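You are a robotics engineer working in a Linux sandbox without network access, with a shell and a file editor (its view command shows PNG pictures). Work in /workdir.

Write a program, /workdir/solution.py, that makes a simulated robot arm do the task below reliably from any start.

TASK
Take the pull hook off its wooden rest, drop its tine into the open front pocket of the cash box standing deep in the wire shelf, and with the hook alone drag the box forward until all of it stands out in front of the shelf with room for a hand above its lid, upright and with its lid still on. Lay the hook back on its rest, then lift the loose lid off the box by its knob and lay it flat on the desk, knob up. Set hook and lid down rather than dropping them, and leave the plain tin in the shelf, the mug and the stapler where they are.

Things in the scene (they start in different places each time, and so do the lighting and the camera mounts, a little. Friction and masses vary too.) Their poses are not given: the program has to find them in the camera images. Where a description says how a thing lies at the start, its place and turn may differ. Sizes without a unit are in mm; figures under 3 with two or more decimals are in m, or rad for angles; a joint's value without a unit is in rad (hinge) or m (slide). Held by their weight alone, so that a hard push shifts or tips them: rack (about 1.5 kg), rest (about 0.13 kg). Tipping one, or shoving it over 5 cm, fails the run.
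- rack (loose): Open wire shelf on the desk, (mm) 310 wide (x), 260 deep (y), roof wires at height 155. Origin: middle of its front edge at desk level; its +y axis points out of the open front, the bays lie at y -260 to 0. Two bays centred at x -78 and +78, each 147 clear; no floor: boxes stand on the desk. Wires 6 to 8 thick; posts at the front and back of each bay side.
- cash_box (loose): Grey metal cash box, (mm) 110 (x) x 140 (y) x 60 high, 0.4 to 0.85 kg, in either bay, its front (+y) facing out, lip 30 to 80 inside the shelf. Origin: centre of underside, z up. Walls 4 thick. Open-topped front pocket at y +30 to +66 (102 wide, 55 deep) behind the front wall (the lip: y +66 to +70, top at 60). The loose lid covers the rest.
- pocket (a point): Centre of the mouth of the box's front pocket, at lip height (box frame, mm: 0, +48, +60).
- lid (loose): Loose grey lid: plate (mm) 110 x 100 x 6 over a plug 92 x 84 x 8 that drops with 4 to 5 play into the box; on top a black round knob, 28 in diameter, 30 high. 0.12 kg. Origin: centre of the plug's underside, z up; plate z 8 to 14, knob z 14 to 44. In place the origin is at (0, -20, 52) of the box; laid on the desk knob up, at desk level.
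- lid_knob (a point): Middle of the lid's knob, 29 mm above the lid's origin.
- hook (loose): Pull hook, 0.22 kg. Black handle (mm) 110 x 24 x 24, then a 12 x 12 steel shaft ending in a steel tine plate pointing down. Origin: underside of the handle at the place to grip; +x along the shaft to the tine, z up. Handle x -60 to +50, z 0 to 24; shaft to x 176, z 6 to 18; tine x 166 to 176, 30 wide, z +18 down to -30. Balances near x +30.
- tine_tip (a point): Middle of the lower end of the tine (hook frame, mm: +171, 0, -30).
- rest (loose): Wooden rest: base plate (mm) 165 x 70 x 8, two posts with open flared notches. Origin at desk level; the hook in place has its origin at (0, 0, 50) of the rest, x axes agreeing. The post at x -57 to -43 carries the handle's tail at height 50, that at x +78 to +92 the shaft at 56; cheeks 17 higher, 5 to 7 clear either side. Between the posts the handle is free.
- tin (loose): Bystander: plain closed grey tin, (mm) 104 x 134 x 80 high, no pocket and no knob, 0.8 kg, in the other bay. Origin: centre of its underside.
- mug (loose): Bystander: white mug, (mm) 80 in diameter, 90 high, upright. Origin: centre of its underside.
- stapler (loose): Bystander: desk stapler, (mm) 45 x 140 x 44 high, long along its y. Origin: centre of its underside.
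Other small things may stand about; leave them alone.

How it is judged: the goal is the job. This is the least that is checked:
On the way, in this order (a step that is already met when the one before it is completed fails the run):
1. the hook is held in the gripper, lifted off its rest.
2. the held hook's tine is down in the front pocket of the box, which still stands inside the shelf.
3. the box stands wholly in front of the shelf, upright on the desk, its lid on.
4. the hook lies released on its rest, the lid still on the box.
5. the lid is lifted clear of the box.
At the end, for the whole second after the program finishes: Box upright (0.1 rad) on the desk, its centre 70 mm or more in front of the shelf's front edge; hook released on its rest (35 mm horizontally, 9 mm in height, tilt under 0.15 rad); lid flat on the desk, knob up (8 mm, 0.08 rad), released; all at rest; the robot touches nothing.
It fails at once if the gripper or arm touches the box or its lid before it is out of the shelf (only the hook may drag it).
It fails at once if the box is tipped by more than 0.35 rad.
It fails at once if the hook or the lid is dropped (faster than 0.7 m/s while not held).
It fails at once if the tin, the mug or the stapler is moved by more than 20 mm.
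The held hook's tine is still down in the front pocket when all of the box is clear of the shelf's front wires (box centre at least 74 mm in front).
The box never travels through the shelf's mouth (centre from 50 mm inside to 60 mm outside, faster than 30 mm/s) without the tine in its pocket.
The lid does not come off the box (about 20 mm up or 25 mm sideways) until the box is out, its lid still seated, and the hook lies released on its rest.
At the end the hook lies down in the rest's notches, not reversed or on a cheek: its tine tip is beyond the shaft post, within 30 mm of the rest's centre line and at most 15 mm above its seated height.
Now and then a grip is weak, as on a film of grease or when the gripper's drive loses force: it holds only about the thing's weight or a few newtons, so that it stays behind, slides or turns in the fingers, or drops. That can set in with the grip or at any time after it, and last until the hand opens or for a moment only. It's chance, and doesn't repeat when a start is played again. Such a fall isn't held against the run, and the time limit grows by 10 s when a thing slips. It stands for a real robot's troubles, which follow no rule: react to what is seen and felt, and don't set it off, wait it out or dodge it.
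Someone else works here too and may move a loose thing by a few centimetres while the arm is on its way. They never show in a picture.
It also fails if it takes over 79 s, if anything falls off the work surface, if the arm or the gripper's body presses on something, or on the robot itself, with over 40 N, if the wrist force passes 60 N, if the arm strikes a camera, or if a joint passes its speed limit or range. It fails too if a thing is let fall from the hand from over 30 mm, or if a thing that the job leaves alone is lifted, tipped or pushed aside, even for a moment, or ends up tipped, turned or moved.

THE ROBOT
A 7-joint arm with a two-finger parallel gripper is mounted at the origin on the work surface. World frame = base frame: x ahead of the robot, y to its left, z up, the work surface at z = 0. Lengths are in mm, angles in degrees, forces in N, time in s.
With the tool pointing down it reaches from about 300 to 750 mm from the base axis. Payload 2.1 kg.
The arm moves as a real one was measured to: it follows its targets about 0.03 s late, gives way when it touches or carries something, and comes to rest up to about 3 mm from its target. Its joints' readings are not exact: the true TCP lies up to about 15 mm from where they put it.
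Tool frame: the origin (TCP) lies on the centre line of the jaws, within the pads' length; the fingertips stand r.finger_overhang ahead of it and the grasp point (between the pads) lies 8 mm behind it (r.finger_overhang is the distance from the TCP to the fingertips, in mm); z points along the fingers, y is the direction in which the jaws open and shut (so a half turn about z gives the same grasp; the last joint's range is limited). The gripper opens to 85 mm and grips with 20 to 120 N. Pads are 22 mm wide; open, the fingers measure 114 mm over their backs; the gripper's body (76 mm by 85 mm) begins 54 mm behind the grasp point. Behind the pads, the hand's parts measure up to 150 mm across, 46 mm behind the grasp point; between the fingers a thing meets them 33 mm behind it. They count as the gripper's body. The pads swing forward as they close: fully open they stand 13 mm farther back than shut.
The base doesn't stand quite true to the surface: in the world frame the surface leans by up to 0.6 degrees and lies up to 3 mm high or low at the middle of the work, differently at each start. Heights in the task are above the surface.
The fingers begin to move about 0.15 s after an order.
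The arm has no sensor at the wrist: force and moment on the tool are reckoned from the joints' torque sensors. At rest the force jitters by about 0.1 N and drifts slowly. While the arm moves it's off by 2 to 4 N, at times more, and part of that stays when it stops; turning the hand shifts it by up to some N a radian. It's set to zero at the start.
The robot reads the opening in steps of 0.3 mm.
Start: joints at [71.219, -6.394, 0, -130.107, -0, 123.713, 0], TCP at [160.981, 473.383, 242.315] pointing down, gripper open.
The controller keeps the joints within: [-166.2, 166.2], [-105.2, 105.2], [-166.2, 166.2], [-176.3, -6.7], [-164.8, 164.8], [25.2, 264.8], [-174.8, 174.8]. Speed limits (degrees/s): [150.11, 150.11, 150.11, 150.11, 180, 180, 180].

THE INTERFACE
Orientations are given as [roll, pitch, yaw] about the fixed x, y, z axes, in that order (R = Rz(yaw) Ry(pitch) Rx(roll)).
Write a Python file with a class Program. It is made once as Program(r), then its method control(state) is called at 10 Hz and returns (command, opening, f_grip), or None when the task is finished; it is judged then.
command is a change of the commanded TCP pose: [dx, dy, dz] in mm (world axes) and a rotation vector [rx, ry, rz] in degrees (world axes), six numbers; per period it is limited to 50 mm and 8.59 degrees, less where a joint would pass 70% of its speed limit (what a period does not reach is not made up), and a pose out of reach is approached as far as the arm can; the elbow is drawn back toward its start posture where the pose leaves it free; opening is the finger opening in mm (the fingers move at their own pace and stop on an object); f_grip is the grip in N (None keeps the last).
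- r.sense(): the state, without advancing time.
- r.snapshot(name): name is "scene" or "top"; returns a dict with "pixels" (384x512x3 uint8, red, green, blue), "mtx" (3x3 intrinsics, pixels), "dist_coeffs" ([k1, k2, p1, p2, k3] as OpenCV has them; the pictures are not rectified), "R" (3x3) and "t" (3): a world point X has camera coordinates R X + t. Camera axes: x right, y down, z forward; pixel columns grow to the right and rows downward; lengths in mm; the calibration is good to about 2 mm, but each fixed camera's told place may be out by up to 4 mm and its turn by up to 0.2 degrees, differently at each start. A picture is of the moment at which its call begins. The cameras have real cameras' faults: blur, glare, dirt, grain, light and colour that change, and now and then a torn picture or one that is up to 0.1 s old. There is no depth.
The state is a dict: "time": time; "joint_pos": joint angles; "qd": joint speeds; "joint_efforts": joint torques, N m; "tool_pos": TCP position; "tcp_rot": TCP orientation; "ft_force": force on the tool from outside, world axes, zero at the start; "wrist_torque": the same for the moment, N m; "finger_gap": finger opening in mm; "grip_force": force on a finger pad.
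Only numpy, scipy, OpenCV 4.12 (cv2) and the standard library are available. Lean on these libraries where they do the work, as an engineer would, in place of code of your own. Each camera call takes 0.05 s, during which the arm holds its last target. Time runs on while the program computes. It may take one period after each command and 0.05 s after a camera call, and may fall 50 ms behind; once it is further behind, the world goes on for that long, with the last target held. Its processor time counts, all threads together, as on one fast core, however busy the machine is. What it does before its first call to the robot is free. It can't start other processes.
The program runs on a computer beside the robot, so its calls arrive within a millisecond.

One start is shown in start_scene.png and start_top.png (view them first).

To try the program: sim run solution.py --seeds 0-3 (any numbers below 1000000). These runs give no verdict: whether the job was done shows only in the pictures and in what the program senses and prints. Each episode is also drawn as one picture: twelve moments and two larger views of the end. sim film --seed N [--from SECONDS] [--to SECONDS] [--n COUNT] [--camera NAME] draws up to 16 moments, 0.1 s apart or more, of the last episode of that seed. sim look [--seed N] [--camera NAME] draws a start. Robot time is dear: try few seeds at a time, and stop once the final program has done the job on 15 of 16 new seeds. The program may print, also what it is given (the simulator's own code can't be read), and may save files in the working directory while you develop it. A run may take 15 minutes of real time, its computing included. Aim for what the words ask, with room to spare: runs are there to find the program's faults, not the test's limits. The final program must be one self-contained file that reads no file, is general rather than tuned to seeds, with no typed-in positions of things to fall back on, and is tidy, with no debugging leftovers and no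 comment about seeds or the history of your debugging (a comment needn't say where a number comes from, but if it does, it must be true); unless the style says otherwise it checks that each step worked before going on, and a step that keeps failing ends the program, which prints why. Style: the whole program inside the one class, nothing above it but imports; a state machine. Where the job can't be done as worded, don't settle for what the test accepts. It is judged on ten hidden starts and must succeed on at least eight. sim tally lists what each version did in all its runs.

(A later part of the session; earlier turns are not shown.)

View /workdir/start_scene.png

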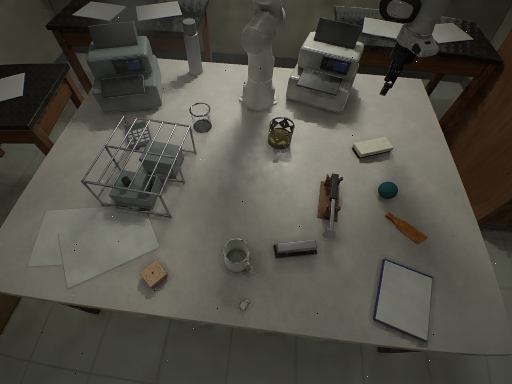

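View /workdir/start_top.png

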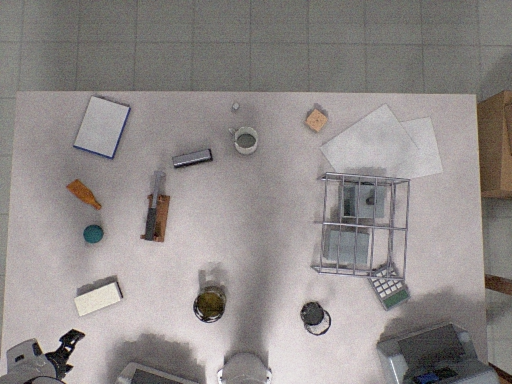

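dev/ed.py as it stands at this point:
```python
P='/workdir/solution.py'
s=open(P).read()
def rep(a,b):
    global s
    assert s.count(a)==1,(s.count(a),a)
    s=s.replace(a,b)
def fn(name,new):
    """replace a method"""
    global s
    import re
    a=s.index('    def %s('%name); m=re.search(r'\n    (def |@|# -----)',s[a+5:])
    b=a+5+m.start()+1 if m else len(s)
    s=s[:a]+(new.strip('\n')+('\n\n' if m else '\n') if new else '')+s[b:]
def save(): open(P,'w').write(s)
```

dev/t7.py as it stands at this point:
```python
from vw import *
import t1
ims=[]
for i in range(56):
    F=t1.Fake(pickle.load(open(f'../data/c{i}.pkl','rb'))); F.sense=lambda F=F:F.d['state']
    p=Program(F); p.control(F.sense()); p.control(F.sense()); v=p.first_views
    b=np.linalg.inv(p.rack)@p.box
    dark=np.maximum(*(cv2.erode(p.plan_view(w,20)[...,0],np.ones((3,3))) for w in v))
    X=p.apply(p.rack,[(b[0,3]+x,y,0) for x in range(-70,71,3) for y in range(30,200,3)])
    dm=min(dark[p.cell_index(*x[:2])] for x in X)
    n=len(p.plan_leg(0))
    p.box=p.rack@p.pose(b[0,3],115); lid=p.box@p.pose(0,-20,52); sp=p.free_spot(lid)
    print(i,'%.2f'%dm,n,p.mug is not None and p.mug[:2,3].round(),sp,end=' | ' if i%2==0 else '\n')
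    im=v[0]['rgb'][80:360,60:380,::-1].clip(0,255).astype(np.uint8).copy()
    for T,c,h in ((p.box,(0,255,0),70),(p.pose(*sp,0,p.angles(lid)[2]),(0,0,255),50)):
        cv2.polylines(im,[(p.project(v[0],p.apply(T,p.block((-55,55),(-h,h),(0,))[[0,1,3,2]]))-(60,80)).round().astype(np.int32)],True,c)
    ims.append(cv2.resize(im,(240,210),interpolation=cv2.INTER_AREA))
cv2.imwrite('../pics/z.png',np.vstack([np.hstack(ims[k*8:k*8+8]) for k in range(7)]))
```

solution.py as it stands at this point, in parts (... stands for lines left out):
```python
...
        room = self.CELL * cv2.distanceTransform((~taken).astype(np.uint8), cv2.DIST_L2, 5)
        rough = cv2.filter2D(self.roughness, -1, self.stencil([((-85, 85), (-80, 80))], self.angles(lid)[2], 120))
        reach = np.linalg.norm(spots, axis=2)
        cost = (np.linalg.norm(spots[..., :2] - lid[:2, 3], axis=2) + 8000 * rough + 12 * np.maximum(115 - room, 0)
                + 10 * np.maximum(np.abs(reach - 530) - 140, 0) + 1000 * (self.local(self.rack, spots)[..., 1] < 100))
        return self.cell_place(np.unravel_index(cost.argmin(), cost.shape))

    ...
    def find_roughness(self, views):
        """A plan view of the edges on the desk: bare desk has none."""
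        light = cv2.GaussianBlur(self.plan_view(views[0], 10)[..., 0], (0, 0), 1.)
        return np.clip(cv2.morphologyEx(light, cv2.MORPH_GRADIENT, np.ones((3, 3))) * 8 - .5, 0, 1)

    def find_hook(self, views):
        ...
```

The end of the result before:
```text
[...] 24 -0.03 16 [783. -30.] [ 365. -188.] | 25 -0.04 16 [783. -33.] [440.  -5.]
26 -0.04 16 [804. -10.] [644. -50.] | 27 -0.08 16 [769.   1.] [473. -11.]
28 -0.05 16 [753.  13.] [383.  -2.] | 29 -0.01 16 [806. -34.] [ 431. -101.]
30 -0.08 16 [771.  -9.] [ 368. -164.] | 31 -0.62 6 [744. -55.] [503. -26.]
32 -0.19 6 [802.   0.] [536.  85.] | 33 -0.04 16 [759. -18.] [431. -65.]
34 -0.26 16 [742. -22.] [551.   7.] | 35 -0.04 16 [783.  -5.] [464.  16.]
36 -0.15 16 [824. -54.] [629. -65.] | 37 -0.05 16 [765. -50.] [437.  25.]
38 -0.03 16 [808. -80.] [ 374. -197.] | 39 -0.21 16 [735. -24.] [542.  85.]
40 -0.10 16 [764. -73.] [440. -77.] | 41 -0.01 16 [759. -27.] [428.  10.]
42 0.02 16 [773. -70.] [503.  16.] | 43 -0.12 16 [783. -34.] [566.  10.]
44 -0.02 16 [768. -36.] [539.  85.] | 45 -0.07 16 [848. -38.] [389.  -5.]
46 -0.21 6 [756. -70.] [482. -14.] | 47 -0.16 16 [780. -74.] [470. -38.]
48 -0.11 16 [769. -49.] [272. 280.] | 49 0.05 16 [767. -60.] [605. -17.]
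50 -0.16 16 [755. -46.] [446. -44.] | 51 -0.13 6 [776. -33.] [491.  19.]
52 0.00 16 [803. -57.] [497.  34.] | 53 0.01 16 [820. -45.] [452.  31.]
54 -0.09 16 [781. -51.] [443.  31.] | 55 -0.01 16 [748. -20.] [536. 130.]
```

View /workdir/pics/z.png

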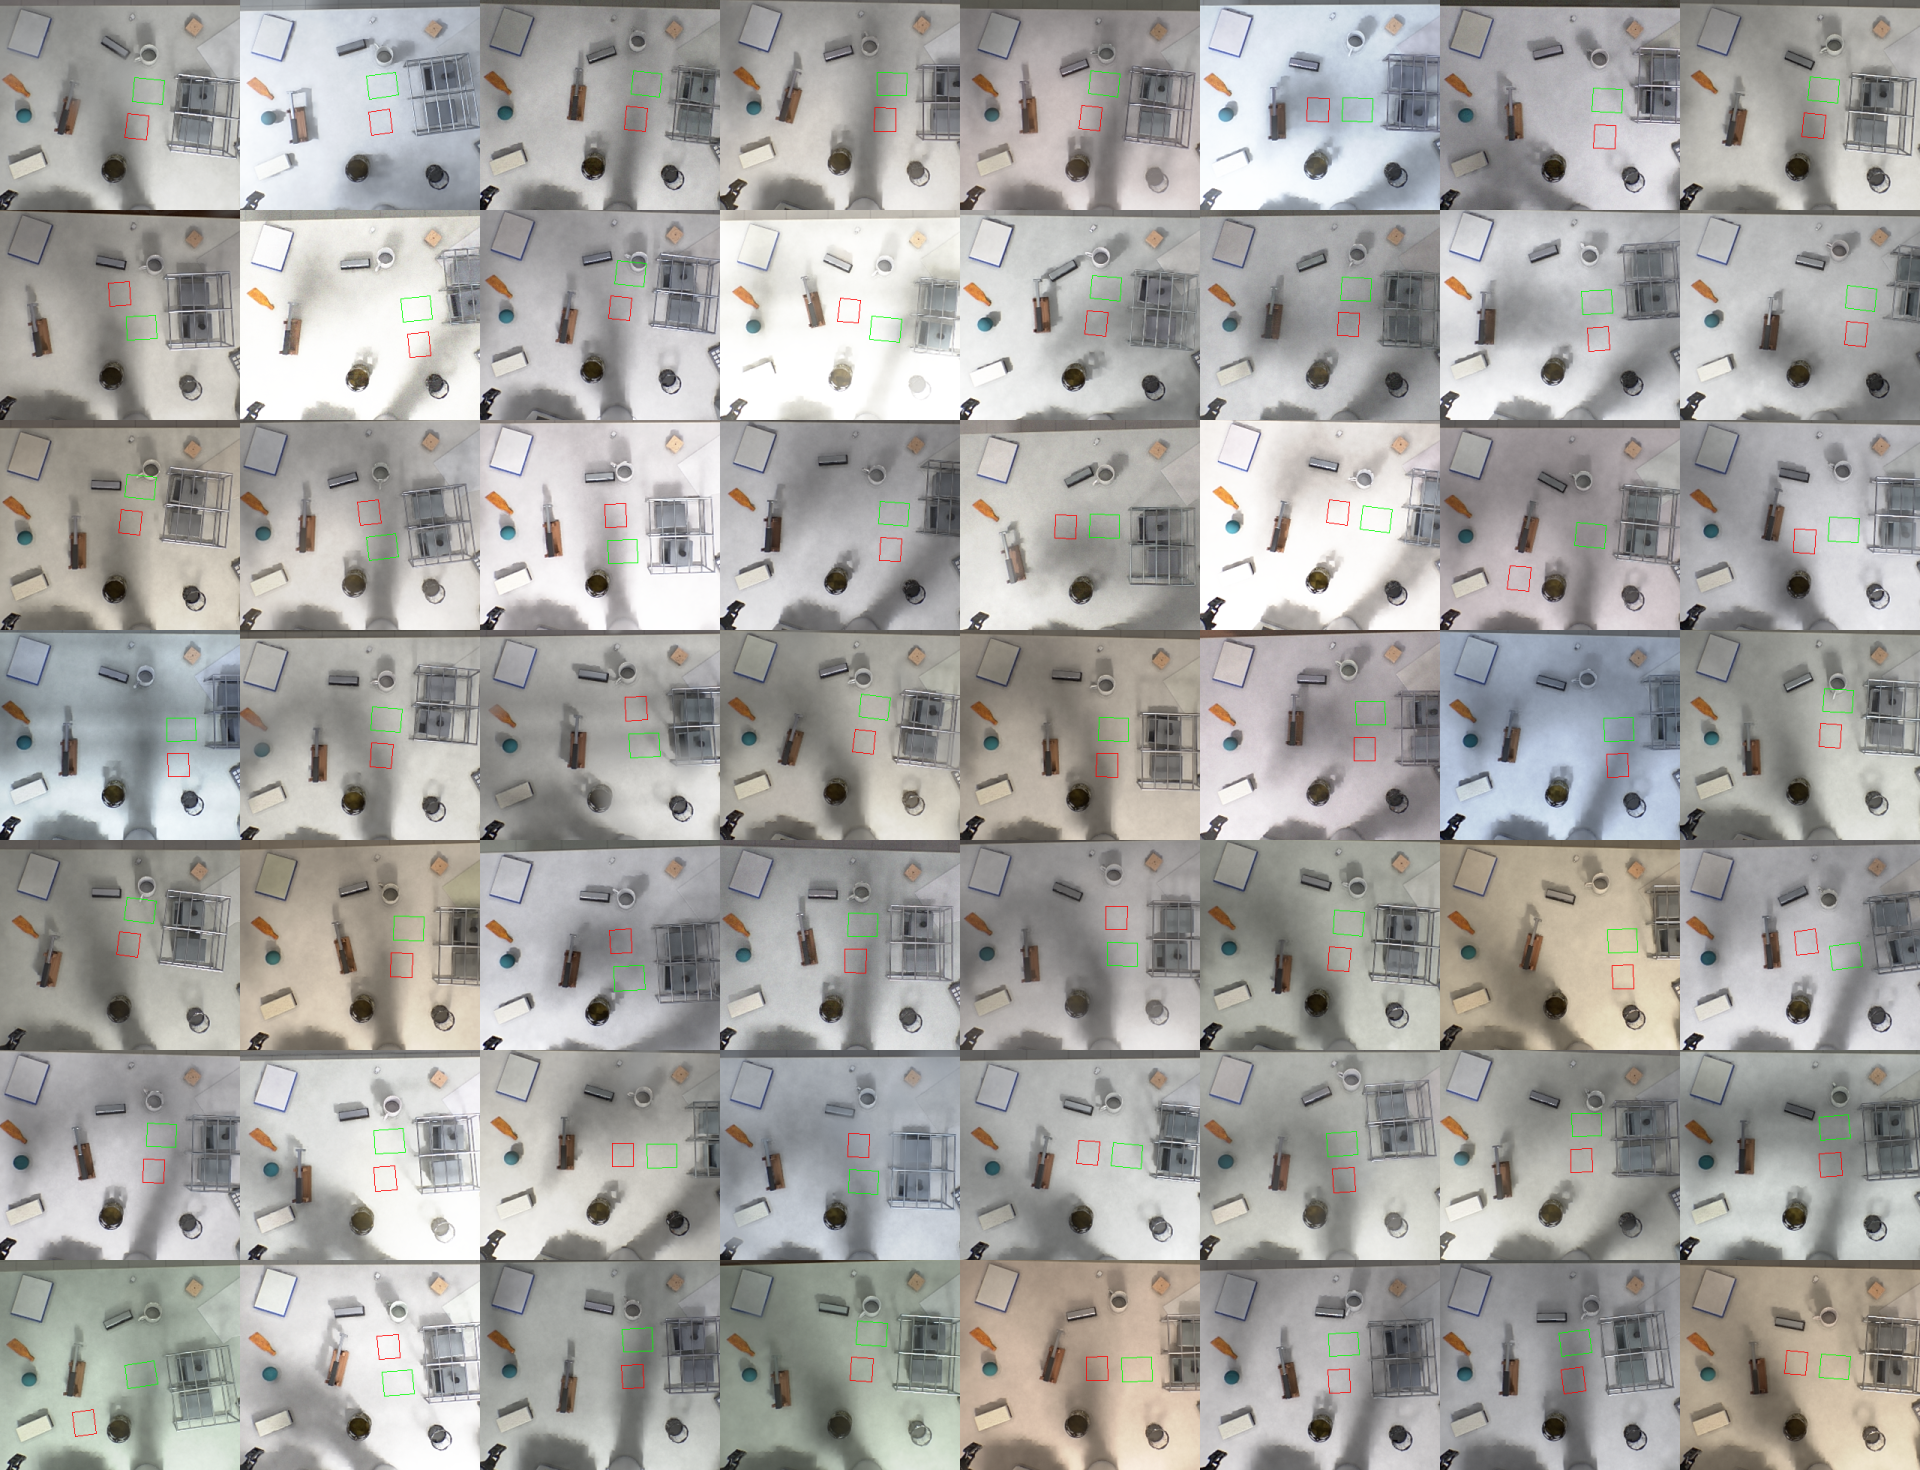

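```bash
cd /workdir/dev; cat > e8.py <<'E'
from ed import *
rep('''        cost = (np.linalg.norm(spots[..., :2] - lid[:2, 3], axis=2) + 8000 * rough + 12 * np.maximum(115 - room, 0)
''','''        cost = (((spots[..., :2] - lid[:2, 3]) ** 2).sum(2) / 200 + 5000 * rough + 12 * np.maximum(115 - room, 0)
''')
rep("np.ones((3, 3))) * 8 - .5, 0, 1)","np.ones((3, 3))) * 8 - .8, 0, 1)")
save()
E
python3 e8.py; python3 t7.py | tr '|' '\n' | sed 's/.*\] \[//' | tr -d '\n'; echo; cat ../solution.py | sed -n 1,480p
```

```bash
cd /workdir; sed -n '481,$p' solution.py | head -440
```

```text
428.  19.] 443.  19.]464. -74.] 437. -89.]464.  52.] 494. 112.] 380. -116.] 425.  52.]623.  46.]  386. -167.]530.  -2.] 545.  79.]485.  22.] 473. -23.]389. -86.]  425. -143.]545.  43.] 560.  40.]554.  31.]  380. -134.]530. 190.]  368. -122.]410. 121.] 431. 103.] 365. -188.] 440.  -5.]644. -50.] 473. -11.]389.  -8.]  431. -101.] 368. -164.] 503. -26.]536.  85.] 431. -65.]551.   7.] 464.  16.]629. -65.] 437.  25.] 374. -197.] 458.  82.]440. -77.] 428.  10.]503.  16.] 566.  10.]539.  85.] 389.  -5.]479. -11.] 473. -38.]392. 175.] 605. -17.]449. -44.] 491.  19.] 659. -119.] 452.  31.]443.  31.] 536. 130.]
import itertools

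import cv2
import numpy as np
from scipy.spatial import ConvexHull
from scipy.spatial.transform import Rotation


class Program:
    """Drags the cash box out of the shelf with the hook, puts the hook back, takes the lid off.

    A state machine: each state is a generator that yields one pose per control period and returns
    the name of the next state. Things, and the gripper itself, are located by fitting the edges
    of solid models to both cameras' pictures. Poses are 4x4 matrices; lengths in mm, angles in degrees.
    """

    # Tones: (brightness against the desk, brownness). NaN marks a shiny or unknown finish.
    DESK, BLACK, GREY, SHADE, WOOD = (1., 0.), (.2, 0.), (.62, 0.), (.25, 0.), (.5, 1.)
    SHINY = (np.nan, 0.)
    # The arm's links as modified Denavit-Hartenberg rows (a, d, twist).
    LINKS = ((0, 333, 0), (0, 0, -90), (0, 316, 90), (82.5, 0, 90), (-82.5, 384, -90), (0, 0, 90), (88, 0, 90))
    AREA = (200., 860., -560., 560.)    # x and y bounds of what the arm can work on
    CELL = 3.                           # mm per pixel of a plan view

    TIP = (171., 0., -30.)              # the tine's tip in the hook's frame
    BALANCE = (28., 0., 12.)            # where the handle is gripped
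    LEAN = 16.                          # the hand leans away from the tine, to clear the shelf's roof
    CARRY_Z, ENTRY_Z, DRAG_Z = 108., 81., 32.   # tip heights: over the mug, over the lip, in the pocket
    TRIES = 4                           # failures of one step that end the program

    def __init__(self, r):
        cv2.setNumThreads(1)
        self.rng = np.random.default_rng(0)
        self.build_models()
        self.r = r
        self.maps, self.anchors, self.failures = {}, [], {}
        self.now = r.sense()
        self.commanded = self.reading()
        self.sightings = []             # (the arm's reading, the true TCP position less that reading)
        self.opening, self.force = 85., 100.
        self.held = None                # "hook" or "lid"
        self.grip = None                # the held thing's pose in the tool frame, as last seen
        self.seat = None                # the same, as it was gripped or has since slipped to
        self.gripped_at = None          # the tool's pose at the grip, until it has moved away
        self.weak = self.slid = self.bumped = self.lane_blocked = False
        self.rack = self.box = self.lid = self.rest = self.hook = self.mug = None
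        self.first_views = self.clutter = self.roughness = self.robot = None
        self.enter("survey")

    # ------------------------------------------------------------------ state machine

    def enter(self, state):
        self.state = state
        self.steps = getattr(self, state)() if state else None

    def control(self, state):
        self.now = state
        self.watch()
        while self.steps:
            try:
                target = next(self.steps)
            except StopIteration as finished:
                self.enter(finished.value)
                continue
            command = self.difference(self.commanded, target)
            self.commanded = target
            return command, self.opening, self.force
        return None

    def watch(self):
        """Break off the present state if the hand has lost its load, grown weak or struck something."""
        thing = "hook" if self.lid is None else "lid"
        if self.gripped_at is not None and np.linalg.norm((self.hand() - self.gripped_at)[:3, 3]) > 25:
            self.gripped_at = None
        if self.held and self.now["finger_gap"] < 12:
            self.held = None
            self.enter(self.retry(f"the {thing} has left the fingers", "seek_" + thing))
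        elif self.held and not self.weak and not self.firm():
            self.weak = True
            if self.gripped_at is not None:
                self.enter(self.retry(f"the grip on the {thing} is weak", "put_back"))
            elif self.state in ("face_box", "hook_box", "drag"):
                self.enter(self.retry("the grip on the hook has grown weak", "steady"))
        elif self.bumped:
            self.bumped = False
            resume = {None: "seek_" + thing, "hook": "steady", "lid": "lift_lid"}[self.held]
            self.enter(self.retry("the hand met a large force", resume))

    def retry(self, why, state):
        """Note that the present step failed; name the state to go on with."""
        self.failures[self.state] = self.failures.get(self.state, 0) + 1
        if self.failures[self.state] >= self.TRIES:
            print(f"Stopping, {self.state} keeps failing: {why}")
            return "stop"
        print(f"{self.state}: {why}")
        return state

    # ------------------------------------------------------------------ states

    def survey(self):
        """Find everything while the arm is out of the picture."""
        yield self.commanded
        views, self.anchors = self.look(), []
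        rest, rest_score = self.find_rest(views)
        if rest_score < .2:
            return self.retry("the hook on its rest is not to be seen", "survey")
        self.rest = self.anchor(views, self.cradled_model, rest)
        self.hook = self.rest @ self.pose(z=50)
        for rack in self.find_rack(views):
            del self.anchors[1:]
            self.rack = self.anchor(views, self.rack_model, rack)
            self.register(views, self.rack)
            self.box, box_score = self.find_box(views)
            if box_score > .26:
                break
        else:
            return self.retry("no cash box to be seen in the shelf", "survey")
        self.first_views = views
        self.mug = self.find_mug(views, self.AREA)
        self.clutter = self.find_clutter(views)
        self.roughness = self.find_roughness(views)
        return "reach_hook"

    def reach_hook(self):
        """Put the open fingers round the handle, and make sure that it is still there."""
        self.opening = 70.
        if not self.in_notches(self.hook):
            self.opening = 56.
            if self.hand()[2, 3] > 200:
                yield from self.move(self.pose(z=160) @ self.hook_grasp(), speed=330)
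        for _ in range(3):
            grasp = self.hook_grasp()
            yield from self.move(self.pose(z=55) @ grasp, speed=330)
            views = yield from self.observe(self.hook)
            if not self.sight_loose_hook(views):
                return self.retry("the hook is not where it was", "seek_hook")
            if np.linalg.norm(self.hook_grasp()[:3, 3] - grasp[:3, 3]) < 12:
                break
        self.opening, grasp = 56., self.hook_grasp()
        yield from self.move(self.pose(z=40) @ grasp)
        if (yield from self.lower(grasp, speed=70, limit=9)):
            yield from self.move(self.pose(z=50) @ self.hand())
            return self.retry("the fingers came down on something", "reach_hook")
        views = yield from self.observe(self.hook, hand=False, frames=1)
        if self.in_notches(self.hook):
            before = self.rest
            if self.sight_rest(views) and np.linalg.norm((self.rest - before)[:2, 3]) > 7:
                self.hook = self.rest @ np.linalg.inv(before) @ self.hook
                yield from self.move(self.pose(z=55) @ grasp)
                return self.retry("the rest has been moved", "reach_hook")
        return "grip_hook"

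    def grip_hook(self):
        if not (yield from self.close("hook", self.hook, 24, 100)):
            empty = self.now["finger_gap"] < 15
            yield from self.release(55)
            return self.retry("no firm hold on the handle", "seek_hook" if empty else "reach_hook")
        if self.quarter_turns(self.hook):
            return "right_hook"
        return "drag" if self.in_pocket(self.carried()) and not self.box_is_out() else "raise_hook"

    def raise_hook(self):
        """Lift the hook clear of its rest, of the pocket and of the shelf."""
        hook = self.carried()
        tip, yaw = self.apply(hook, self.TIP), self.angles(hook)[2]
        if self.in_pocket(self.carried()):
            tip = self.apply(self.box, self.local(self.box, tip) * (1, 0, 1) + (0, 54, 0))
            yield from self.carry(self.hook_at(tip, yaw, self.angles(hook)[1]), speed=60)
            tip = self.apply(self.box, self.local(self.box, tip) * (1, 0, 0) + (0, 51, self.ENTRY_Z))
            yield from self.carry(self.hook_at(tip, yaw), speed=110)
        x, y, _ = self.local(self.rack, tip)
        if y < 25 and abs(x) < 180:
            yield from self.carry(self.hook_at((*tip[:2], self.ENTRY_Z), yaw), speed=110)
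            tip = self.apply(self.rack, (x, 35, self.ENTRY_Z))
            yield from self.carry(self.hook_at(tip, yaw), speed=150)
        yield from self.carry(self.hook_at((*tip[:2], self.CARRY_Z), yaw), speed=160)
        if self.box_is_out() or self.slipped() or self.lane_blocked:
            return "return_hook"
        views = yield from self.observe(self.carried())
        return self.check_hook(views) or "face_box"

    def face_box(self):
        """Bring the tine before the box's bay, and look at hook, shelf and box afresh."""
        x, y, _ = self.local(self.rack, self.apply(self.box, (0, 50, 0)))
        tip = self.apply(self.rack, (x, max(y, 35), self.CARRY_Z))
        yield from self.carry(self.hook_at(tip, self.angles(self.rack)[2] - 90), speed=280)
        views = yield from self.observe(self.box)
        self.rack, _ = self.track(views, self.rack_model, self.rack)
        self.sight_mug(views)
        if not self.sight_box(views):
            return self.retry("the box is not to be seen", "face_box")
        return self.check_hook(views) or "hook_box"

    def hook_box(self):
        """Pass the tine over the lip and sink it into the pocket."""
        yaw = self.angles(self.rack)[2] - 90
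        tip = self.apply(self.carried(), self.TIP)
        x, y, _ = self.local(self.rack, self.apply(self.box, (0, 50, 0)))
        if self.local(self.rack, tip)[1] > 25:
            yield from self.carry(self.hook_at(self.apply(self.rack, (x, max(y, 30), self.ENTRY_Z)), yaw))
        for _ in range(3):
            tip = self.apply(self.box, (0, 50, self.ENTRY_Z))
            yield from self.carry(self.hook_at(tip, yaw), speed=130)
            views = yield from self.observe(self.box)
            seen, trouble = self.sight_box(views), self.check_hook(views)
            if trouble or not seen:
                return trouble or self.retry("the box is not to be seen", "raise_hook")
            tip = self.apply(self.box, (0, 50, self.ENTRY_Z))
            if np.linalg.norm(self.apply(self.carried(), self.TIP) - tip) < 12:
                break
        yield from self.carry(self.hook_at(tip, yaw), speed=60)
        inside = self.drag_pose(self.box, 0, 51, 46)
        if (yield from self.lower(inside @ np.linalg.inv(self.grip), speed=45, limit=5.5)):
            yield from self.carry(self.hook_at(tip, yaw), speed=100)
            return self.retry("the tine missed the pocket", "hook_box")
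        return "drag"

    def drag(self):
        """Pull the box out in short legs, steering by what each look shows."""
        for number in range(14):
            across = np.clip(self.local(self.box, self.apply(self.carried(), self.TIP))[0], -33, 33)
            leg = self.plan_leg(across)
            if not leg:
                self.lane_blocked = True
                return "raise_hook"
            (first, start), (last, end) = leg[0], leg[-1]
            if number == 0 or abs(start - across) > 3:
                yield from self.carry(self.drag_pose(self.box, across, 56), speed=70, turn=35)
                yield from self.carry(self.drag_pose(self.box, start, 56), speed=100)
            self.box = leg[len(leg) // 2][0]    # the best guess, should the pull be broken off
            yield from self.carry(self.drag_pose(last, end, 61), speed=85, turn=25)
            self.box = last
            views = yield from self.observe(self.box, hand=False)
            seen, trouble = self.sight_box(views, first), self.check_hook(views)
            if trouble:
                return trouble
            if not seen or not self.in_pocket(self.carried()):
                return self.retry("the box did not follow the hook", "raise_hook")
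            if self.box_is_out():
                return "raise_hook"
            self.sight_mug(views)
        return self.retry("the box makes no headway", "raise_hook")

    def return_hook(self):
        """Lay the hook in the rest's notches and let go."""
        for height in (self.CARRY_Z + 30, 84):
            yield from self.carry(self.rest @ self.pose(-3, 0, self.CARRY_Z + 30), speed=280)
            yield from self.carry(self.rest @ self.pose(-3, 0, height), speed=160)
            views = yield from self.observe(self.rest)
            self.sight_held_hook(views)
            if not self.sight_rest(views):
                return self.retry("the rest is not to be seen", "return_hook")
        yield from self.carry(self.rest @ self.pose(-3, 0, 82), speed=80)
        yield from self.set_down(self.rest @ self.pose(-3, 0, 50), 14)
        if self.carried()[2, 3] > 62:
            yield from self.move(self.pose(z=70) @ self.hand())
            return self.retry("the hook came down beside the notches", "return_hook")
        self.hook = self.rest @ self.pose(-3, 0, 50)
        yield from self.release(75)
        views = yield from self.observe(self.rest, hand=False)
        if not (self.sight_loose_hook(views) and self.in_notches(self.hook)):
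            return self.retry("the hook does not lie in the notches", "seek_hook")
        return self.after_hook(views)

    def after_hook(self, views):
        """Name the state that follows once the hook lies on its rest."""
        self.sight_box(views)
        self.sight_mug(views)
        if self.lane_blocked:
            print("Stopping: the box cannot pass what stands before the shelf without pushing it")
            return None
        if not self.box_is_out():
            return "reach_hook"
        self.roughness = np.maximum(self.roughness, self.find_roughness(views))
        self.lid = self.box @ self.pose(0, -20, 52)
        return "reach_lid"

    def put_back(self):
        """Return a thing that has barely left its place, to grip it anew."""
        thing = self.held
        yield from self.move(self.gripped_at, speed=100)
        yield from self.release(55)
        return "reach_" + thing

    def steady(self):
        """Stop, and see how the hook sits in the fingers."""
        views = yield from self.observe(self.carried(), hand=False)
        if self.quarter_turns(self.carried()):
            return "right_hook"
        self.sight_box(views)
        return self.check_hook(views) or ("drag" if self.in_pocket(self.carried()) and not self.box_is_out() else "raise_hook")

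    def reseat_hook(self):
        """With the tine in the pocket, lower the handle onto the desk to take a new grip."""
        across = self.local(self.box, self.apply(self.carried(), self.TIP))[0]
        lying = self.hook_at(self.apply(self.box, (across, 52, 29)), self.angles(self.carried())[2], -13)
        yield from self.lower(self.above_desk(lying @ np.linalg.inv(self.grip)), speed=60, limit=6)
        return "seek_hook"

    def right_hook(self):
        """Lay a hook that was picked up on its side or back on the rest, tilted so that it rolls over."""
        turns = self.quarter_turns(self.carried())
        yield from self.move(self.pose(z=max(0., 150 - self.hand()[2, 3])) @ self.hand())
        yield from self.carry(self.rolled(self.rest @ self.pose(-3, 0, 135), 90 * turns), speed=250)
        views = yield from self.observe(self.rest)
        self.sight_held_hook(views)
        self.sight_rest(views)
        roll = 90 * turns - 52 * np.sign(turns)
        yield from self.carry(self.rolled(self.rest @ self.pose(-3, 0, 105), roll), turn=40)
        yield from self.carry(self.rolled(self.rest @ self.pose(-3, 0, 82), roll))
        yield from self.set_down(self.rolled(self.rest @ self.pose(-3, 0, 54), roll), 14)
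        self.hook = self.rest @ self.pose(z=50)
        self.held, self.grip, self.opening = None, None, 56.
        yield from self.wait(5)
        yield from self.move(self.hand() @ self.pose(z=-60), speed=120)
        return "seek_hook"

    def seek_hook(self):
        """Get the arm out of the way and look for a hook that has left the hand."""
        if self.grip is not None:
            self.hook = self.carried()
        views = yield from self.stand_back(self.hook)
        self.sight_box(views)
        self.sight_rest(views)
        hook, score = self.find_hook(views)
        if score < .22:
            return self.retry("the hook is not to be seen", "seek_hook")
        self.hook = hook
        return self.after_hook(views) if self.in_notches(hook) else "reach_hook"

    def reach_lid(self):
        """Put the fingers round the knob and close them."""
        self.opening = 66.
        for _ in range(3):
            grasp = self.lid_grasp()
            yield from self.move(self.pose(z=max(50, 135 - grasp[2, 3])) @ grasp, speed=300)
            views = yield from self.observe(self.lid)
            if not self.sight_loose_lid(views):
                return self.retry("the lid is not where it was", "seek_lid")
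            if np.linalg.norm(self.lid_grasp()[:3, 3] - grasp[:3, 3]) < 12:
                break
        grasp = self.lid_grasp()
        yield from self.move(self.pose(z=38) @ grasp)
        if (yield from self.lower(grasp, speed=55, limit=7)):
            if self.hand()[2, 3] > grasp[2, 3] + 12:
                yield from self.move(self.pose(z=50) @ self.hand())
                return self.retry("the fingers came down on the knob", "reach_lid")
            yield from self.move(self.pose(z=4) @ self.hand())
        if not (yield from self.close("lid", self.lid, 28, 60)):
            empty = self.now["finger_gap"] < 15
            yield from self.release(50)
            return self.retry("no firm hold on the knob", "seek_lid" if empty else "reach_lid")
        return "lift_lid"

    def lift_lid(self):
        """Lift the lid clear of the box; watch() sees to it that the knob stays in the fingers."""
        lid = self.carried()
        yield from self.carry(self.pose(*lid[:2, 3], 100, self.angles(lid)[2]), speed=110)
        return "lay_lid"

    def lay_lid(self):
        """Set the lid down on a bare patch of the desk."""
        lid = self.carried()
        spot, yaw = self.free_spot(lid), self.angles(lid)[2]
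        yield from self.carry(self.pose(*spot, 100, yaw), speed=220)
        yield from self.carry(self.pose(*spot, 40, yaw), speed=160)
        yield from self.set_down(self.pose(*spot, 0, yaw), 28)
        if self.carried()[2, 3] > 24:
            return self.retry("the lid came down on something", "lift_lid")
        self.lid = self.pose(*self.carried()[:2, 3], 0, yaw)
        yield from self.release(85)
        views = yield from self.observe(self.lid, hand=False)
        if not self.sight_loose_lid(views):
            return self.retry("the lid does not lie flat on the desk", "seek_lid")
        return "finish"

    def seek_lid(self):
        """Get the arm out of the way and look for a lid that has left the hand."""
        if self.grip is not None:
            self.lid = self.carried()
        views = yield from self.stand_back(self.lid)
        lid, score = self.find_lid(views)
        if score < .3:
            return self.retry("the lid is not to be seen knob up", "seek_lid")
        self.lid = lid
        return "finish" if self.lid_is_laid() else "reach_lid"

    def finish(self):
        print("Done: the box is out, the hook is on its rest and the lid lies on the desk")
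        yield self.commanded

    def stop(self):
        yield self.commanded

    # ------------------------------------------------------------------ motion

    def reading(self):
        return self.pose(*self.now["tool_pos"], *self.now["tcp_rot"][::-1])

    def offset(self, place):
        """How far the true TCP lies from a reading, going by the nearest sightings of the hand."""
        if not self.sightings:
            return np.zeros(3)
        places, offsets = map(np.array, zip(*self.sightings))
        weights = 1 / (np.linalg.norm(places[:, :2] - place[:2], axis=1) + 50) ** 3
        return weights @ offsets / weights.sum()

    def hand(self):
        """The tool's pose as the cameras see it."""
        return self.pose(*self.offset(self.now["tool_pos"])) @ self.reading()

    def carried(self):
        return self.hand() @ self.grip

    def wait(self, periods):
        for _ in range(periods):
            yield self.commanded

    def path(self, target, speed, turn, ramp):
        """Poses, one per period, on a straight way to a tool pose, with ramps at both ends."""
        start = self.commanded
        offset = self.offset(target[:3, 3] - self.offset(target[:3, 3]))
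        way = self.difference(start, self.pose(*-offset) @ target)
        cruise = 10 * max(np.linalg.norm(way[:3]) / speed, np.linalg.norm(way[3:]) / turn)
        ramp = int(np.ceil(min(ramp, 1.5 * cruise + .5)))
        pace = np.convolve(np.ones(int(np.ceil(cruise + 1e-6))), np.ones(ramp))
        for share in np.cumsum(pace) / pace.sum():
            T = np.eye(4)
            T[:3, :3] = Rotation.from_rotvec(share * way[3:], degrees=True).as_matrix() @ start[:3, :3]
            T[:3, 3] = start[:3, 3] + share * way[:3]
            yield T

    def move(self, target, speed=200., turn=65.):
        """Move the tool to a pose; a large force makes it give way and is reported to watch()."""
        for _ in range(3):
            calm = self.now["ft_force"]
            for T in self.path(target, speed, turn, 4):
                yield T
                if np.linalg.norm(self.now["ft_force"] - calm) > 24:
                    self.bumped = True
                    yield self.reading()
            yield self.commanded
            lag = self.difference(self.reading(), self.commanded)
            if np.linalg.norm(lag[:3]) < 9 and np.linalg.norm(lag[3:]) < 2:
                break
            # The controller has dropped part of the way, so go on from where the arm is.
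            yield from self.wait(2)
            self.commanded = self.reading()

    def carry(self, target, **pace):
        """Move so that the held thing comes to a pose."""
        yield from self.move(target @ np.linalg.inv(self.grip), **pace)

    def lower(self, target, speed, limit):
        """Move the tool down until it arrives or is held up; gives True if it was held up."""
        forces = []
        for T in self.path(target, speed, 30., 2):
            yield T
            forces.append(self.now["ft_force"][2])
            if len(forces) > 2 and forces[-1] - np.median(forces[:-1]) > limit:
                yield self.commanded
                if self.now["ft_force"][2] - np.median(forces[:-1]) > .8 * limit:
                    yield self.pose(z=(self.now["tool_pos"][2] - T[2, 3]) / 2) @ T
                    return True
        yield from self.wait(1)
        return bool(self.now["ft_force"][2] - np.median(forces) > limit)

    def set_down(self, pose, slow):
        """Lower the held thing to where it should come to rest, slowly for the last mm, until it is borne."""
        tool = pose @ np.linalg.inv(self.grip)
        if not (yield from self.lower(self.pose(z=slow) @ tool, speed=50, limit=6)):
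            yield from self.lower(self.pose(z=-12) @ tool, speed=20, limit=4.5)

    def firm(self):
        return self.now["grip_force"] > .85 * self.force

    def close(self, name, pose, width, force):
        """Close on a thing; gives True if the fingers stop at its width and press firmly."""
        self.opening, self.force = 0., force
        for _ in range(12):
```

```text
            gap = self.now["finger_gap"]
            yield self.commanded
            if gap < width + 12 and abs(self.now["finger_gap"] - gap) < .4:
                break
        if abs(self.now["finger_gap"] - width) > 5 or not self.firm():
            return False
        self.held, self.weak, self.slid, self.gripped_at = name, False, False, self.hand()
        self.grip = self.seat = np.linalg.inv(self.gripped_at) @ pose
        return True

    def release(self, rise):
        """Open the fingers and lift the hand off."""
        self.held, self.grip, self.opening = None, None, 56.
        yield from self.wait(5)
        yield from self.move(self.pose(z=rise) @ self.hand(), speed=180)

    def stand_back(self, place):
        """Raise the open hand and draw it aside, so that both cameras see a place."""
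        yield from self.release(max(30., 190 - self.hand()[2, 3]))
        hand = self.hand()
        bearing = np.degrees(np.arctan2(place[1, 3], place[0, 3]))
        bearing += 30 if bearing < 20 else -30
        x, y, _ = self.apply(self.pose(yaw=bearing), (400, 0, 0))
        yield from self.move(self.pose(x, y, 260, self.angles(hand)[2], roll=180), speed=330)
        return (yield from self.observe(place, hand=False))

    # ------------------------------------------------------------------ planning

    def hook_at(self, tip, yaw, pitch=0.):
        return self.pose(*tip, yaw, pitch) @ self.pose(*-np.array(self.TIP))

    def rolled(self, hook, roll):
        """A hook pose turned about the axis of its handle."""
        return hook @ self.pose(z=12, roll=roll) @ self.pose(z=-12)

    def quarter_turns(self, hook):
        """0 for a hook with its tine down, 1 or -1 for one on its side, 2 for one on its back."""
        return (int(round(self.angles(hook)[0] / 90)) + 1) % 4 - 1

    def drag_pose(self, box, x, y, z=DRAG_Z):
        """The hook with its tip at a place in a box, its handle raised as far as the roof allows."""
        tip = self.apply(box, (x, y, z))
        freedom = np.interp(self.local(self.rack, tip)[1], (-100, -70), (0, 1))
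        yaw = self.angles(self.rack)[2] - 90 + freedom * self.angles(np.linalg.inv(self.rack) @ box)[2]
        return self.hook_at(tip, yaw, 6 + 12 * freedom)

    def above_desk(self, tool):
        """A tool pose, raised if need be to keep the fingertips off the desk."""
        corners = self.apply(tool, self.block((-11, 11), (-20, 20), (self.r.finger_overhang,)))
        return self.pose(z=max(0., 5 - corners[:, 2].min())) @ tool

    def hook_grasp(self):
        """The tool pose for the handle: at the balance, or as near it as the things around allow."""
        _, pitch, yaw = self.angles(self.hook)
        turns = self.quarter_turns(self.hook)
        # A hook that must be rolled over is gripped so that the wrist stays bent while it rolls.
        lean = 22 * np.sign(turns) if turns else np.clip(self.LEAN - pitch, 0, 26)
        things = self.scenery() + ([] if self.mug is None else [(self.mug_model, self.mug)])
        options = []
        for back in (0, 18, 36, 54):
            place = self.apply(self.hook, np.subtract(self.BALANCE, (back, 0, 0)))
            tool = self.above_desk(self.pose(*place, yaw, -lean, 180) @ self.pose(z=8))
            points = self.apply(tool, self.hand_model(56)["points"][::3])
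            room = min(self.clearance(model, T, np.vstack([points, points + (0, 0, 25)])) for model, T in things)
            if room > 7:
                return tool
            options.append((room, tool))
        return max(options, key=lambda option: option[0])[1]

    def clearance(self, model, T, points):
        """A lower bound on the distance from points to a posed model."""
        heights = self.local(T, points) @ model["planes"][:, :3].T + model["planes"][:, 3]
        return np.maximum.reduceat(heights, model["first"], axis=1).min()

    def lid_grasp(self):
        """Jaws along the shelf's front, the hand leaning away from it, fingertips just over the plate."""
        tilt = self.lid @ self.pose(yaw=self.angles(self.rack)[2] - 90 - self.angles(self.lid)[2])
        return tilt @ self.pose(z=32, pitch=-8, roll=180)

    def in_notches(self, hook):
        tail, tip = self.local(self.rest, self.apply(hook, ((-60, 0, 0), self.TIP)))
        return bool(-75 < tail[0] < -48 and abs(tail[1]) < 12 and abs(tip[1]) < 20
                    and abs(tail[2] - 50) < 9 and abs(tip[2] - 20) < 11 and hook[2, 2] > .95)

    def in_pocket(self, hook):
        x, y, z = self.local(self.box, self.apply(hook, self.TIP))
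        return bool(abs(x) < 48 and 30 < y < 72 and z < 54)

    def box_is_out(self):
        corners = self.local(self.rack, self.apply(self.box, self.block((-55, 55), (-70,), (0,))))
        return bool(corners[:, 1].min() > 26 and corners[:, 1].mean() > 34)

    def lid_is_laid(self):
        return bool(self.lid[2, 3] < 8 and self.lid[2, 2] > .995)

    def slipped(self):
        return self.slid or not self.firm()

    def check_hook(self, views):
        """Name the state that deals with a hook no longer well held, if there is one."""
        self.sight_held_hook(views)
        if self.slipped():
            return self.retry("the hook has slipped", "reseat_hook" if self.in_pocket(self.carried()) else "raise_hook")
        return None

    def mug_discs(self):
        """The mug and its handle as (x, y, radius) rows."""
        if self.mug is None:
            return np.zeros((0, 3))
        return np.c_[self.apply(self.mug, ((0, 0, 0), (51, 0, 0), (66, 0, 0)))[:, :2], (41, 8, 8)]

    def plan_leg(self, across):
        """Choose the next pull: straight if there is room, else the best that a random search finds.

        Gives the box pose and the tine's place across the pocket for each step along it,
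        or nothing if the box cannot go on without touching a loose thing.
        """
        box = np.linalg.inv(self.rack) @ self.box
        mug = len(self.mug_discs())
        things = np.vstack([self.mug_discs(), self.clutter])
        things[:, :2] = self.local(self.rack, things * (1, 1, 0))[:, :2]
        near = (np.abs(things[:, 0] - box[0, 3]) < 160) & (things[:, 1] < 240) | (np.arange(len(things)) < mug)
        things = things[near]
        wires = np.array([(x, y, 4.) for x in (0, 155 * np.sign(box[0, 3])) for y in range(0, -221, -25)])
        best, doubt = np.tile((across, 0.), (6, 1)), np.tile((18., 22.), (6, 1))
        for attempt in range(7):
            plans = best + doubt * self.rng.standard_normal((200 if attempt else 1, 6, 2))
            plans[0] = best
            plans = np.clip(plans, (-33, -50), (33, 50))
            place, yaw, tine = self.simulate_pulls(box, plans)
            room = np.minimum(self.gaps(things, place, yaw, 55, 70),
                              self.gaps(things[:mug], place + (tine + 130j) * np.exp(1j * yaw), yaw, 12, 70))
            play = self.gaps(wires, place, yaw, 55, 70).min(0)
            if attempt == 0 and room.min() > 18 and play[0] > 0:
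                break
            changes = np.abs(np.diff(plans[..., 0], prepend=across)).sum(1)
            cost = (np.maximum(20 - room.min(0), 0) ** 2 + 2 * np.maximum(6 - play, 0) ** 2
                    + .08 * changes + .001 * (plans[..., 1] ** 2).sum(1))
            order = cost.argsort()[:20]
            place, yaw, tine, room = (series[:, order] for series in (place, yaw, tine, room))
            if attempt:
                best, doubt = plans[order[0]], .7 * plans[order].std(0) + .3 * doubt
        count = 6 if attempt else 16
        if room[:count, 0].min() < 0:
            return []
        return [(self.rack @ self.pose(p.real, p.imag, 0, np.degrees(a)), t)
                for p, a, t in zip(place[:count, 0], yaw[:count, 0], tine[:count, 0])]

    def simulate_pulls(self, box, plans):
        """Slide the box, in the shelf's frame, behind a tine that sticks or slips on the pocket's wall.

        A plan has one (place across the pocket, heading) row per six steps of 5 mm. Gives, per step and
        plan, the box's centre as a complex number, its yaw in radians and the tine's place.
        """
        swing, friction = 75., .22      # the lever of the desk's friction; the tine's friction on the wall
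        place = np.full(len(plans), complex(*box[:2, 3]))
        yaw = np.full(len(plans), np.radians(self.angles(box)[2]))
        going, history = np.ones(len(plans), bool), []
        while going.any() and len(history) < 80:
            leg = min(len(history) // 6, plans.shape[1] - 1)
            if len(history) == 6 * leg:
                tine = plans[:, leg, 0]
            lever = tine + 61j
            motion = 5j * going * np.exp(1j * (np.radians(plans[:, leg, 1]) - yaw))
            stuck = motion - 1j * lever * (lever.conj() * motion).imag / (swing ** 2 + np.abs(lever) ** 2)
            slant = stuck.real / np.maximum(stuck.imag, 1e-6)
            cornered = (np.abs(tine) > 35) & (slant * tine > 0)
            pull = np.where(cornered, slant, np.clip(slant, -friction, friction)) + 1j
            turn = (lever.conj() * pull).imag / swing ** 2
            size = np.maximum(motion.imag, 0) / np.maximum(1 + turn * tine, .3)
            place = place + size * pull * np.exp(1j * yaw)
            yaw = yaw + size * turn
            tine = np.clip(tine + motion.real - size * (pull.real - 61 * turn), -36, 36)
            history.append((place, yaw, tine))
            back = place.imag - 70 * np.cos(yaw)
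            going = (back < 44) | (back - 55 * np.abs(np.sin(yaw)) < 34)
        return map(np.array, zip(*history))

    @staticmethod
    def gaps(discs, place, yaw, half_width, half_length):
        """The least distance of any (x, y, radius) disc from each of many rectangles."""
        seen = (discs[:, 0] + 1j * discs[:, 1] - place[..., None]) * np.exp(-1j * yaw)[..., None]
        dx, dy = np.abs(seen.real) - half_width, np.abs(seen.imag) - half_length
        outside = np.sqrt(np.maximum(dx, 0) ** 2 + np.maximum(dy, 0) ** 2)
        return (outside + np.minimum(np.maximum(dx, dy), 0) - discs[:, 2]).min(-1, initial=999.)

    def free_spot(self, lid):
        """The nearest patch of bare desk, within easy reach, with room for the lid and the hand."""
        rows, columns = self.roughness.shape
        spots = np.stack([*np.meshgrid(np.arange(rows), np.arange(columns), indexing="ij")], -1)
        spots = np.dstack([self.cell_place(spots), np.zeros((rows, columns))])
        taken = np.zeros((rows, columns), bool)
        for T, x, y in ((self.rack, (-175, 175), (-280, 30)), (self.box, (-55, 55), (-70, 70)),
                        (self.rest, (-70, 180), (-45, 45))):
            p = self.local(T, spots)
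            taken |= (p[..., 0] > x[0]) & (p[..., 0] < x[1]) & (p[..., 1] > y[0]) & (p[..., 1] < y[1])
        for x, y, radius in np.vstack([self.mug_discs(), self.clutter]):
            cv2.circle(taken.view(np.uint8), self.cell_index(x, y)[::-1], int(radius / self.CELL) + 1, 1, -1)
        room = self.CELL * cv2.distanceTransform((~taken).astype(np.uint8), cv2.DIST_L2, 5)
        rough = cv2.filter2D(self.roughness, -1, self.stencil([((-85, 85), (-80, 80))], self.angles(lid)[2], 120))
        reach = np.linalg.norm(spots, axis=2)
        cost = (((spots[..., :2] - lid[:2, 3]) ** 2).sum(2) / 200 + 5000 * rough + 12 * np.maximum(115 - room, 0)
                + 10 * np.maximum(np.abs(reach - 530) - 140, 0) + 1000 * (self.local(self.rack, spots)[..., 1] < 100))
        return self.cell_place(np.unravel_index(cost.argmin(), cost.shape))

    # ------------------------------------------------------------------ keeping track of things

    def observe(self, near, hand=True, frames=3):
        """Let the arm settle, take pictures, and measure where the hand really is."""
        yield self.commanded
        views = self.look(frames)
        self.now = self.r.sense()
        self.register(views, near)
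        arm, model = self.arm_bodies(self.now["joint_pos"]), self.hand_model(self.now["finger_gap"])
        if hand:
            doubt = 3 if self.sightings else 8
            T, score = self.fit(views, model, self.hand(), (doubt,) * 3 + (0,) * 3, arm + self.load(), 25 * doubt)
            if score > .25:
                self.sightings.append((self.now["tool_pos"], T[:3, 3] - self.now["tool_pos"]))
        self.robot = arm + [(model, self.hand())]
        return views

    def track(self, views, model, T, others=(), guesses=()):
        """Follow a thing that stands on the desk and may have been moved by some centimetres."""
        grid = itertools.product(range(-54, 55, 6), range(-54, 55, 6), [0], [0], [0], (-10, 0, 10))
        poses = self.nudge(T, np.array(list(grid), float), model["centre"])
        return self.best_fit(views, model, T, poses, (3, 3, 0, 0, 0, 3), others, guesses)

    def best_fit(self, views, model, T, poses, spread, others, guesses=(), edge=1.08):
        """Fit a model where it is expected; the likeliest of other poses wins if it is better by an edge."""
        edges = [[e[::2] if e is not None else e for e in self.outline(view, model, T, others)] for view in views]
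        rival = poses[self.score(views, model, edges, poses, "soft").argmax()]
        best, score = self.fit(views, model, T, spread, others, 60)
        for start in (rival, *guesses):
            if np.abs(self.apply(start, model["corners"]) - self.apply(best, model["corners"])).max() > 9:
                other, other_score = self.fit(views, model, start, spread, others, 60)
                if other_score > edge * score:
                    best, score = other, other_score
        return best, score

    def load(self):
        return [(getattr(self, self.held + "_model"), self.carried())] if self.held else []

    def sight_box(self, views, *guesses):
        others = self.robot + self.load() + [(self.rack_model, self.rack)]
        box, score = self.track(views, self.box_model, self.box, others, guesses)
        if score > .22:
            self.box = box
        return score > .22

    def sight_rest(self, views):
        cradled = self.held != "hook" and self.state != "seek_hook"
        others = self.robot + self.load()
        rest, score = self.track(views, self.cradled_model if cradled else self.rest_model, self.rest, others)
        if score > .17:
            self.rest = rest
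        return score > .17

    def sight_mug(self, views):
        """Follow the mug, should it have been moved, unless the arm hides it."""
        if self.mug is None:
            return
        around = self.apply(self.mug, self.drum(50, (90,)))
        if any((self.cast(view, self.project(view, around), self.robot)[1] >= 0).any() for view in views):
            return
        x, y = self.mug[:2, 3]
        mug = self.find_mug(views, (x - 120, x + 120, y - 120, y + 120))
        if mug is not None and np.linalg.norm((mug - self.mug)[:2, 3]) > 8:
            self.mug = mug

    def scenery(self):
        return [(self.rest_model, self.rest), (self.box_model, self.box), (self.rack_model, self.rack)]

    def sight_loose_hook(self, views):
        if self.in_notches(self.hook):
            before = self.rest
            self.sight_rest(views)
            start, spread = self.rest @ np.linalg.inv(before) @ self.hook, (3, 2, 0, 0, 0, 1)
            hook, score = self.fit(views, self.hook_model, start, spread, self.robot + self.scenery(), 60)
        else:
            hook, score = self.fit(views, self.hook_model, self.hook, (4, 4, 0, 0, 0, 1.5), self.robot + self.scenery())
        if score > .17:
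            self.hook = hook
        return score > .17

    def sight_held_hook(self, views):
        """Measure how the hook sits in the fingers: it can slide and turn between the pads."""
        expected = self.hand() @ self.seat
        grid = itertools.product(range(-14, 78, 7), [0], (-16, -8, 0), [0], range(-48, 49, 4), [0])
        steps = np.array(list(grid), float)
        poses = self.nudge(expected, steps * (0, 0, 0, 0, 1, 0), self.local(self.seat, (0, 0, -8)))
        poses = poses @ self.nudge(np.eye(4), steps * (1, 0, 1, 0, 0, 0), np.zeros(3))
        hook, score = self.best_fit(views, self.hook_model, expected, poses, (3, 2, 2, 0, 1.2, 1),
                                    self.robot + self.scenery(), edge=1.2)
        if score > .17:
            self.grip = np.linalg.inv(self.hand()) @ hook
            change = np.linalg.inv(expected) @ hook
            if np.linalg.norm(self.apply(change, self.BALANCE) - self.BALANCE) > 13 or abs(self.angles(change)[1]) > 6:
                self.seat, self.slid = self.grip, True

    def sight_loose_lid(self, views):
        if np.linalg.norm(self.local(self.box, self.lid[:3, 3]) - (0, -20, 52)) < 7:
            seen = self.sight_box(views)
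            if np.linalg.norm(self.apply(self.box, (0, -20, 52)) - self.lid[:3, 3]) > 6:
                self.lid = self.box @ self.pose(0, -20, 52)
            return seen
        lid, score = self.fit(views, self.lid_model, self.lid, (6, 6, 0, 0, 0, 4), self.robot)
        if score > .25:
            self.lid = lid
        return score > .25

    # ------------------------------------------------------------------ geometry

    @staticmethod
    def pose(x=0., y=0., z=0., yaw=0., pitch=0., roll=0.):
        T = np.eye(4)
        T[:3, :3] = Rotation.from_euler("xyz", [roll, pitch, yaw], degrees=True).as_matrix()
        T[:3, 3] = x, y, z
        return T

    @staticmethod
    def apply(T, points):
        return np.asarray(points, float) @ T[:3, :3].T + T[:3, 3]

    @staticmethod
    def local(T, points):
        return (np.asarray(points, float) - T[:3, 3]) @ T[:3, :3]

    @staticmethod
    def difference(A, B):
        """The shift and the rotation vector, in world axes, that take pose A to pose B."""
        return np.r_[B[:3, 3] - A[:3, 3], Rotation.from_matrix(B[:3, :3] @ A[:3, :3].T).as_rotvec(degrees=True)]

    @staticmethod
    def angles(T):
        """Roll, pitch and yaw of a pose."""
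        return Rotation.from_matrix(T[:3, :3]).as_euler("xyz", degrees=True)

    # ------------------------------------------------------------------ models

    @staticmethod
    def block(x, y, z):
        return np.array(list(itertools.product(x, y, z)), float)

    @staticmethod
    def drum(radius, z, y=0., sides=12):
        a = np.arange(sides) * 2 * np.pi / sides
        return np.array([[radius * np.cos(t), y + radius * np.sin(t), h] for t in a for h in z])

    @staticmethod
    def model(parts, spacing):
        """Turn (corner points, tone) convex parts into face planes and points along edges."""
        planes, first, tones, points, along, owner = [], [], [], [], [], []
        for k, (corners, tone) in enumerate(parts):
            hull = ConvexHull(corners)
            first.append(len(planes))
            planes.extend(np.unique(hull.equations.round(5), axis=0))
            tones.append(tone)
            for i, j in itertools.product(range(len(hull.simplices)), range(3)):
                other = hull.neighbors[i, j]
                if other < i or hull.equations[i, :3] @ hull.equations[other, :3] > .999:
                    continue
                a, b = corners[np.delete(hull.simplices[i], j)]
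                length = np.linalg.norm(b - a)
                count = int(round(length / spacing))
                for s in (np.arange(count) + .5) / max(count, 1):
                    points.append(a + s * (b - a))
                    along.append((b - a) / length)
                    owner.append(k)
        corners = np.vstack([corners for corners, _ in parts])
        return dict(planes=np.array(planes), first=np.array(first), tones=np.array(tones),
                    points=np.array(points), along=np.array(along), owner=np.array(owner),
                    corners=corners, centre=corners.mean(0))

    def build_models(self):
        B = self.block
        hook = [(B((-60, 50), (-12, 12), (0, 24)), self.BLACK),
                (B((50, 166), (-6, 6), (6, 18)), self.SHINY),
                (B((166, 176), (-15, 15), (-30, 18)), self.SHINY)]
        rest = [(B((-65, 100), (-35, 35), (0, 8)), self.WOOD)]
        for x, seat, gap in (((-57, -43), 50, 17), ((78, 92), 56, 11)):
            rest.append((B(x, (-gap - 4, gap + 4), (8, seat)), self.WOOD))
            for s in (-1, 1):
                cheek = [B(x, (s * (gap + out), s * (gap + out + 7)), (z,))
                         for out, z in ((-1, seat), (8, seat + 17))]
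                rest.append((np.vstack(cheek), self.WOOD))
        body = [(B((-55, 55), (-70, 30), (0, 60)), self.GREY),
                (B((-55, 55), (66, 70), (0, 60)), self.GREY),
                (B((-55, -51), (30, 66), (0, 60)), self.GREY),
                (B((51, 55), (30, 66), (0, 60)), self.GREY),
                (B((-51, 51), (30, 66), (0, 58)), self.SHADE)]
        lid = [(B((-55, 55), (-50, 50), (8, 14)), self.GREY), (self.drum(14.3, (14, 44)), self.BLACK)]
        wires = [((-155, y, 155), (155, y, 155)) for y in np.linspace(0, -260, 6)]
        wires.append(((-155, -260, 45), (155, -260, 45)))
        for x in (-155, 0, 155):
            wires += [((x, 0, z), (x, -260, z)) for z in (4, 155)]
            wires += [((x, y, 4), (x, y, 155)) for y in (0, -260)]
        rack = [(B(*np.sort(wire, axis=0).T + (-3.5, 3.5)), self.SHINY) for wire in wires]
        self.hook_model = self.model(hook, 5)
        self.bar_model = self.model([hook[0], (B((50, 176), (-6, 6), (6, 18)), self.SHINY)], 6)
        self.tine_model = self.model([(B((166, 176), (-15, 15), (-30, 4)), self.SHINY)], 3)
        self.mug_model = self.model([(self.drum(41, (0, 90)), self.SHINY),
                                     (B((40, 74), (-6, 6), (15, 80)), self.SHINY)], 1000)
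        self.rest_model = self.model(rest, 6)
        self.cradled_model = self.model(rest + [(c + (0, 0, 50), t) for c, t in hook], 6)
        self.lid_model = self.model(lid, 5)
        self.open_box_model = self.model(body, 7)
        self.box_model = self.model(body + [(c + (0, -20, 52), t) for c, t in lid], 7)
        knob = [(x, y, 40) for x in (-7, 0, 7) for y in (-7, 0, 7)]
        plate = [(x, y, 14) for x in (-45, -30, 30, 45) for y in (-38, -24, 24, 38)]
        pocket = [(x, y, 8) for x in range(-42, 43, 14) for y in (60, 68, 76)]
        self.lid_model["spots"] = [(np.array(knob), np.array(plate))]
        self.box_model["spots"] = [(np.add(dark, (0, -20, 52)), np.add(plate, (0, -20, 52)))
                                   for dark in (knob, pocket)]
        ball = np.vstack([self.drum(1, (0,), sides=8), self.drum(.62, (-.85, .85), sides=4)])
        links = ((2, (0, 0, -316), (82, 0, 0), 85), (4, (0, 0, -384), (0, 35, 0), 80),
                 (5, (0, 0, 0), (88, 30, 0), 62), (6, (0, 0, -45), (0, 0, 75), 52),
                 (6, (0, 0, 82), (45, 45, 82), 34))
        self.link_models = [(k, self.model([(np.vstack([a + radius * ball, b + radius * ball]), self.SHINY)], 1000))
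                            for k, a, b, radius in links]
        self.rim_model = dict(wires=self.drum(38, (90,), sides=32), centre=np.zeros(3))
        self.hands = {}
        self.rack_model = self.model(rack, 1000)
        self.rack_model["wires"] = np.vstack([np.linspace(a, b, 16)[1:-1] for a, b in wires])

    def hand_model(self, gap):
        """The gripper in the tool frame, its finger linkage drawn for an opening."""
        gap = 2 * round(gap / 2)
        if gap not in self.hands:
            root, crank = np.array([13.2, -90.7]), np.array([30.6, -96.7])
            reach = gap / 2 - 5.7
            knuckle = root + (reach, np.sqrt(57.5 ** 2 - reach ** 2))
            heel, tip = knuckle + (18, -6.5), knuckle[1] + 44.5
            turn = np.arctan2(*(knuckle - root)[::-1]) - .99
            elbow = crank + 31.7 * np.array([np.cos(turn), np.sin(turn)])
            pad = [(gap / 2 + out, tip - back) for out, back in ((1, 0), (6, 0), (1, 38), (12, 22), (12, 38))]
            octagon = self.drum(1, (0,), sides=8)[:, :2]
            links = [(np.array(pad), 9.5)]
            for a, b, radius, width in ((root, knuckle, 4.5, 16), (crank, elbow, 5, 9),
                                        (elbow, heel, 4.5, 11), (knuckle, heel, 5, 11)):
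```

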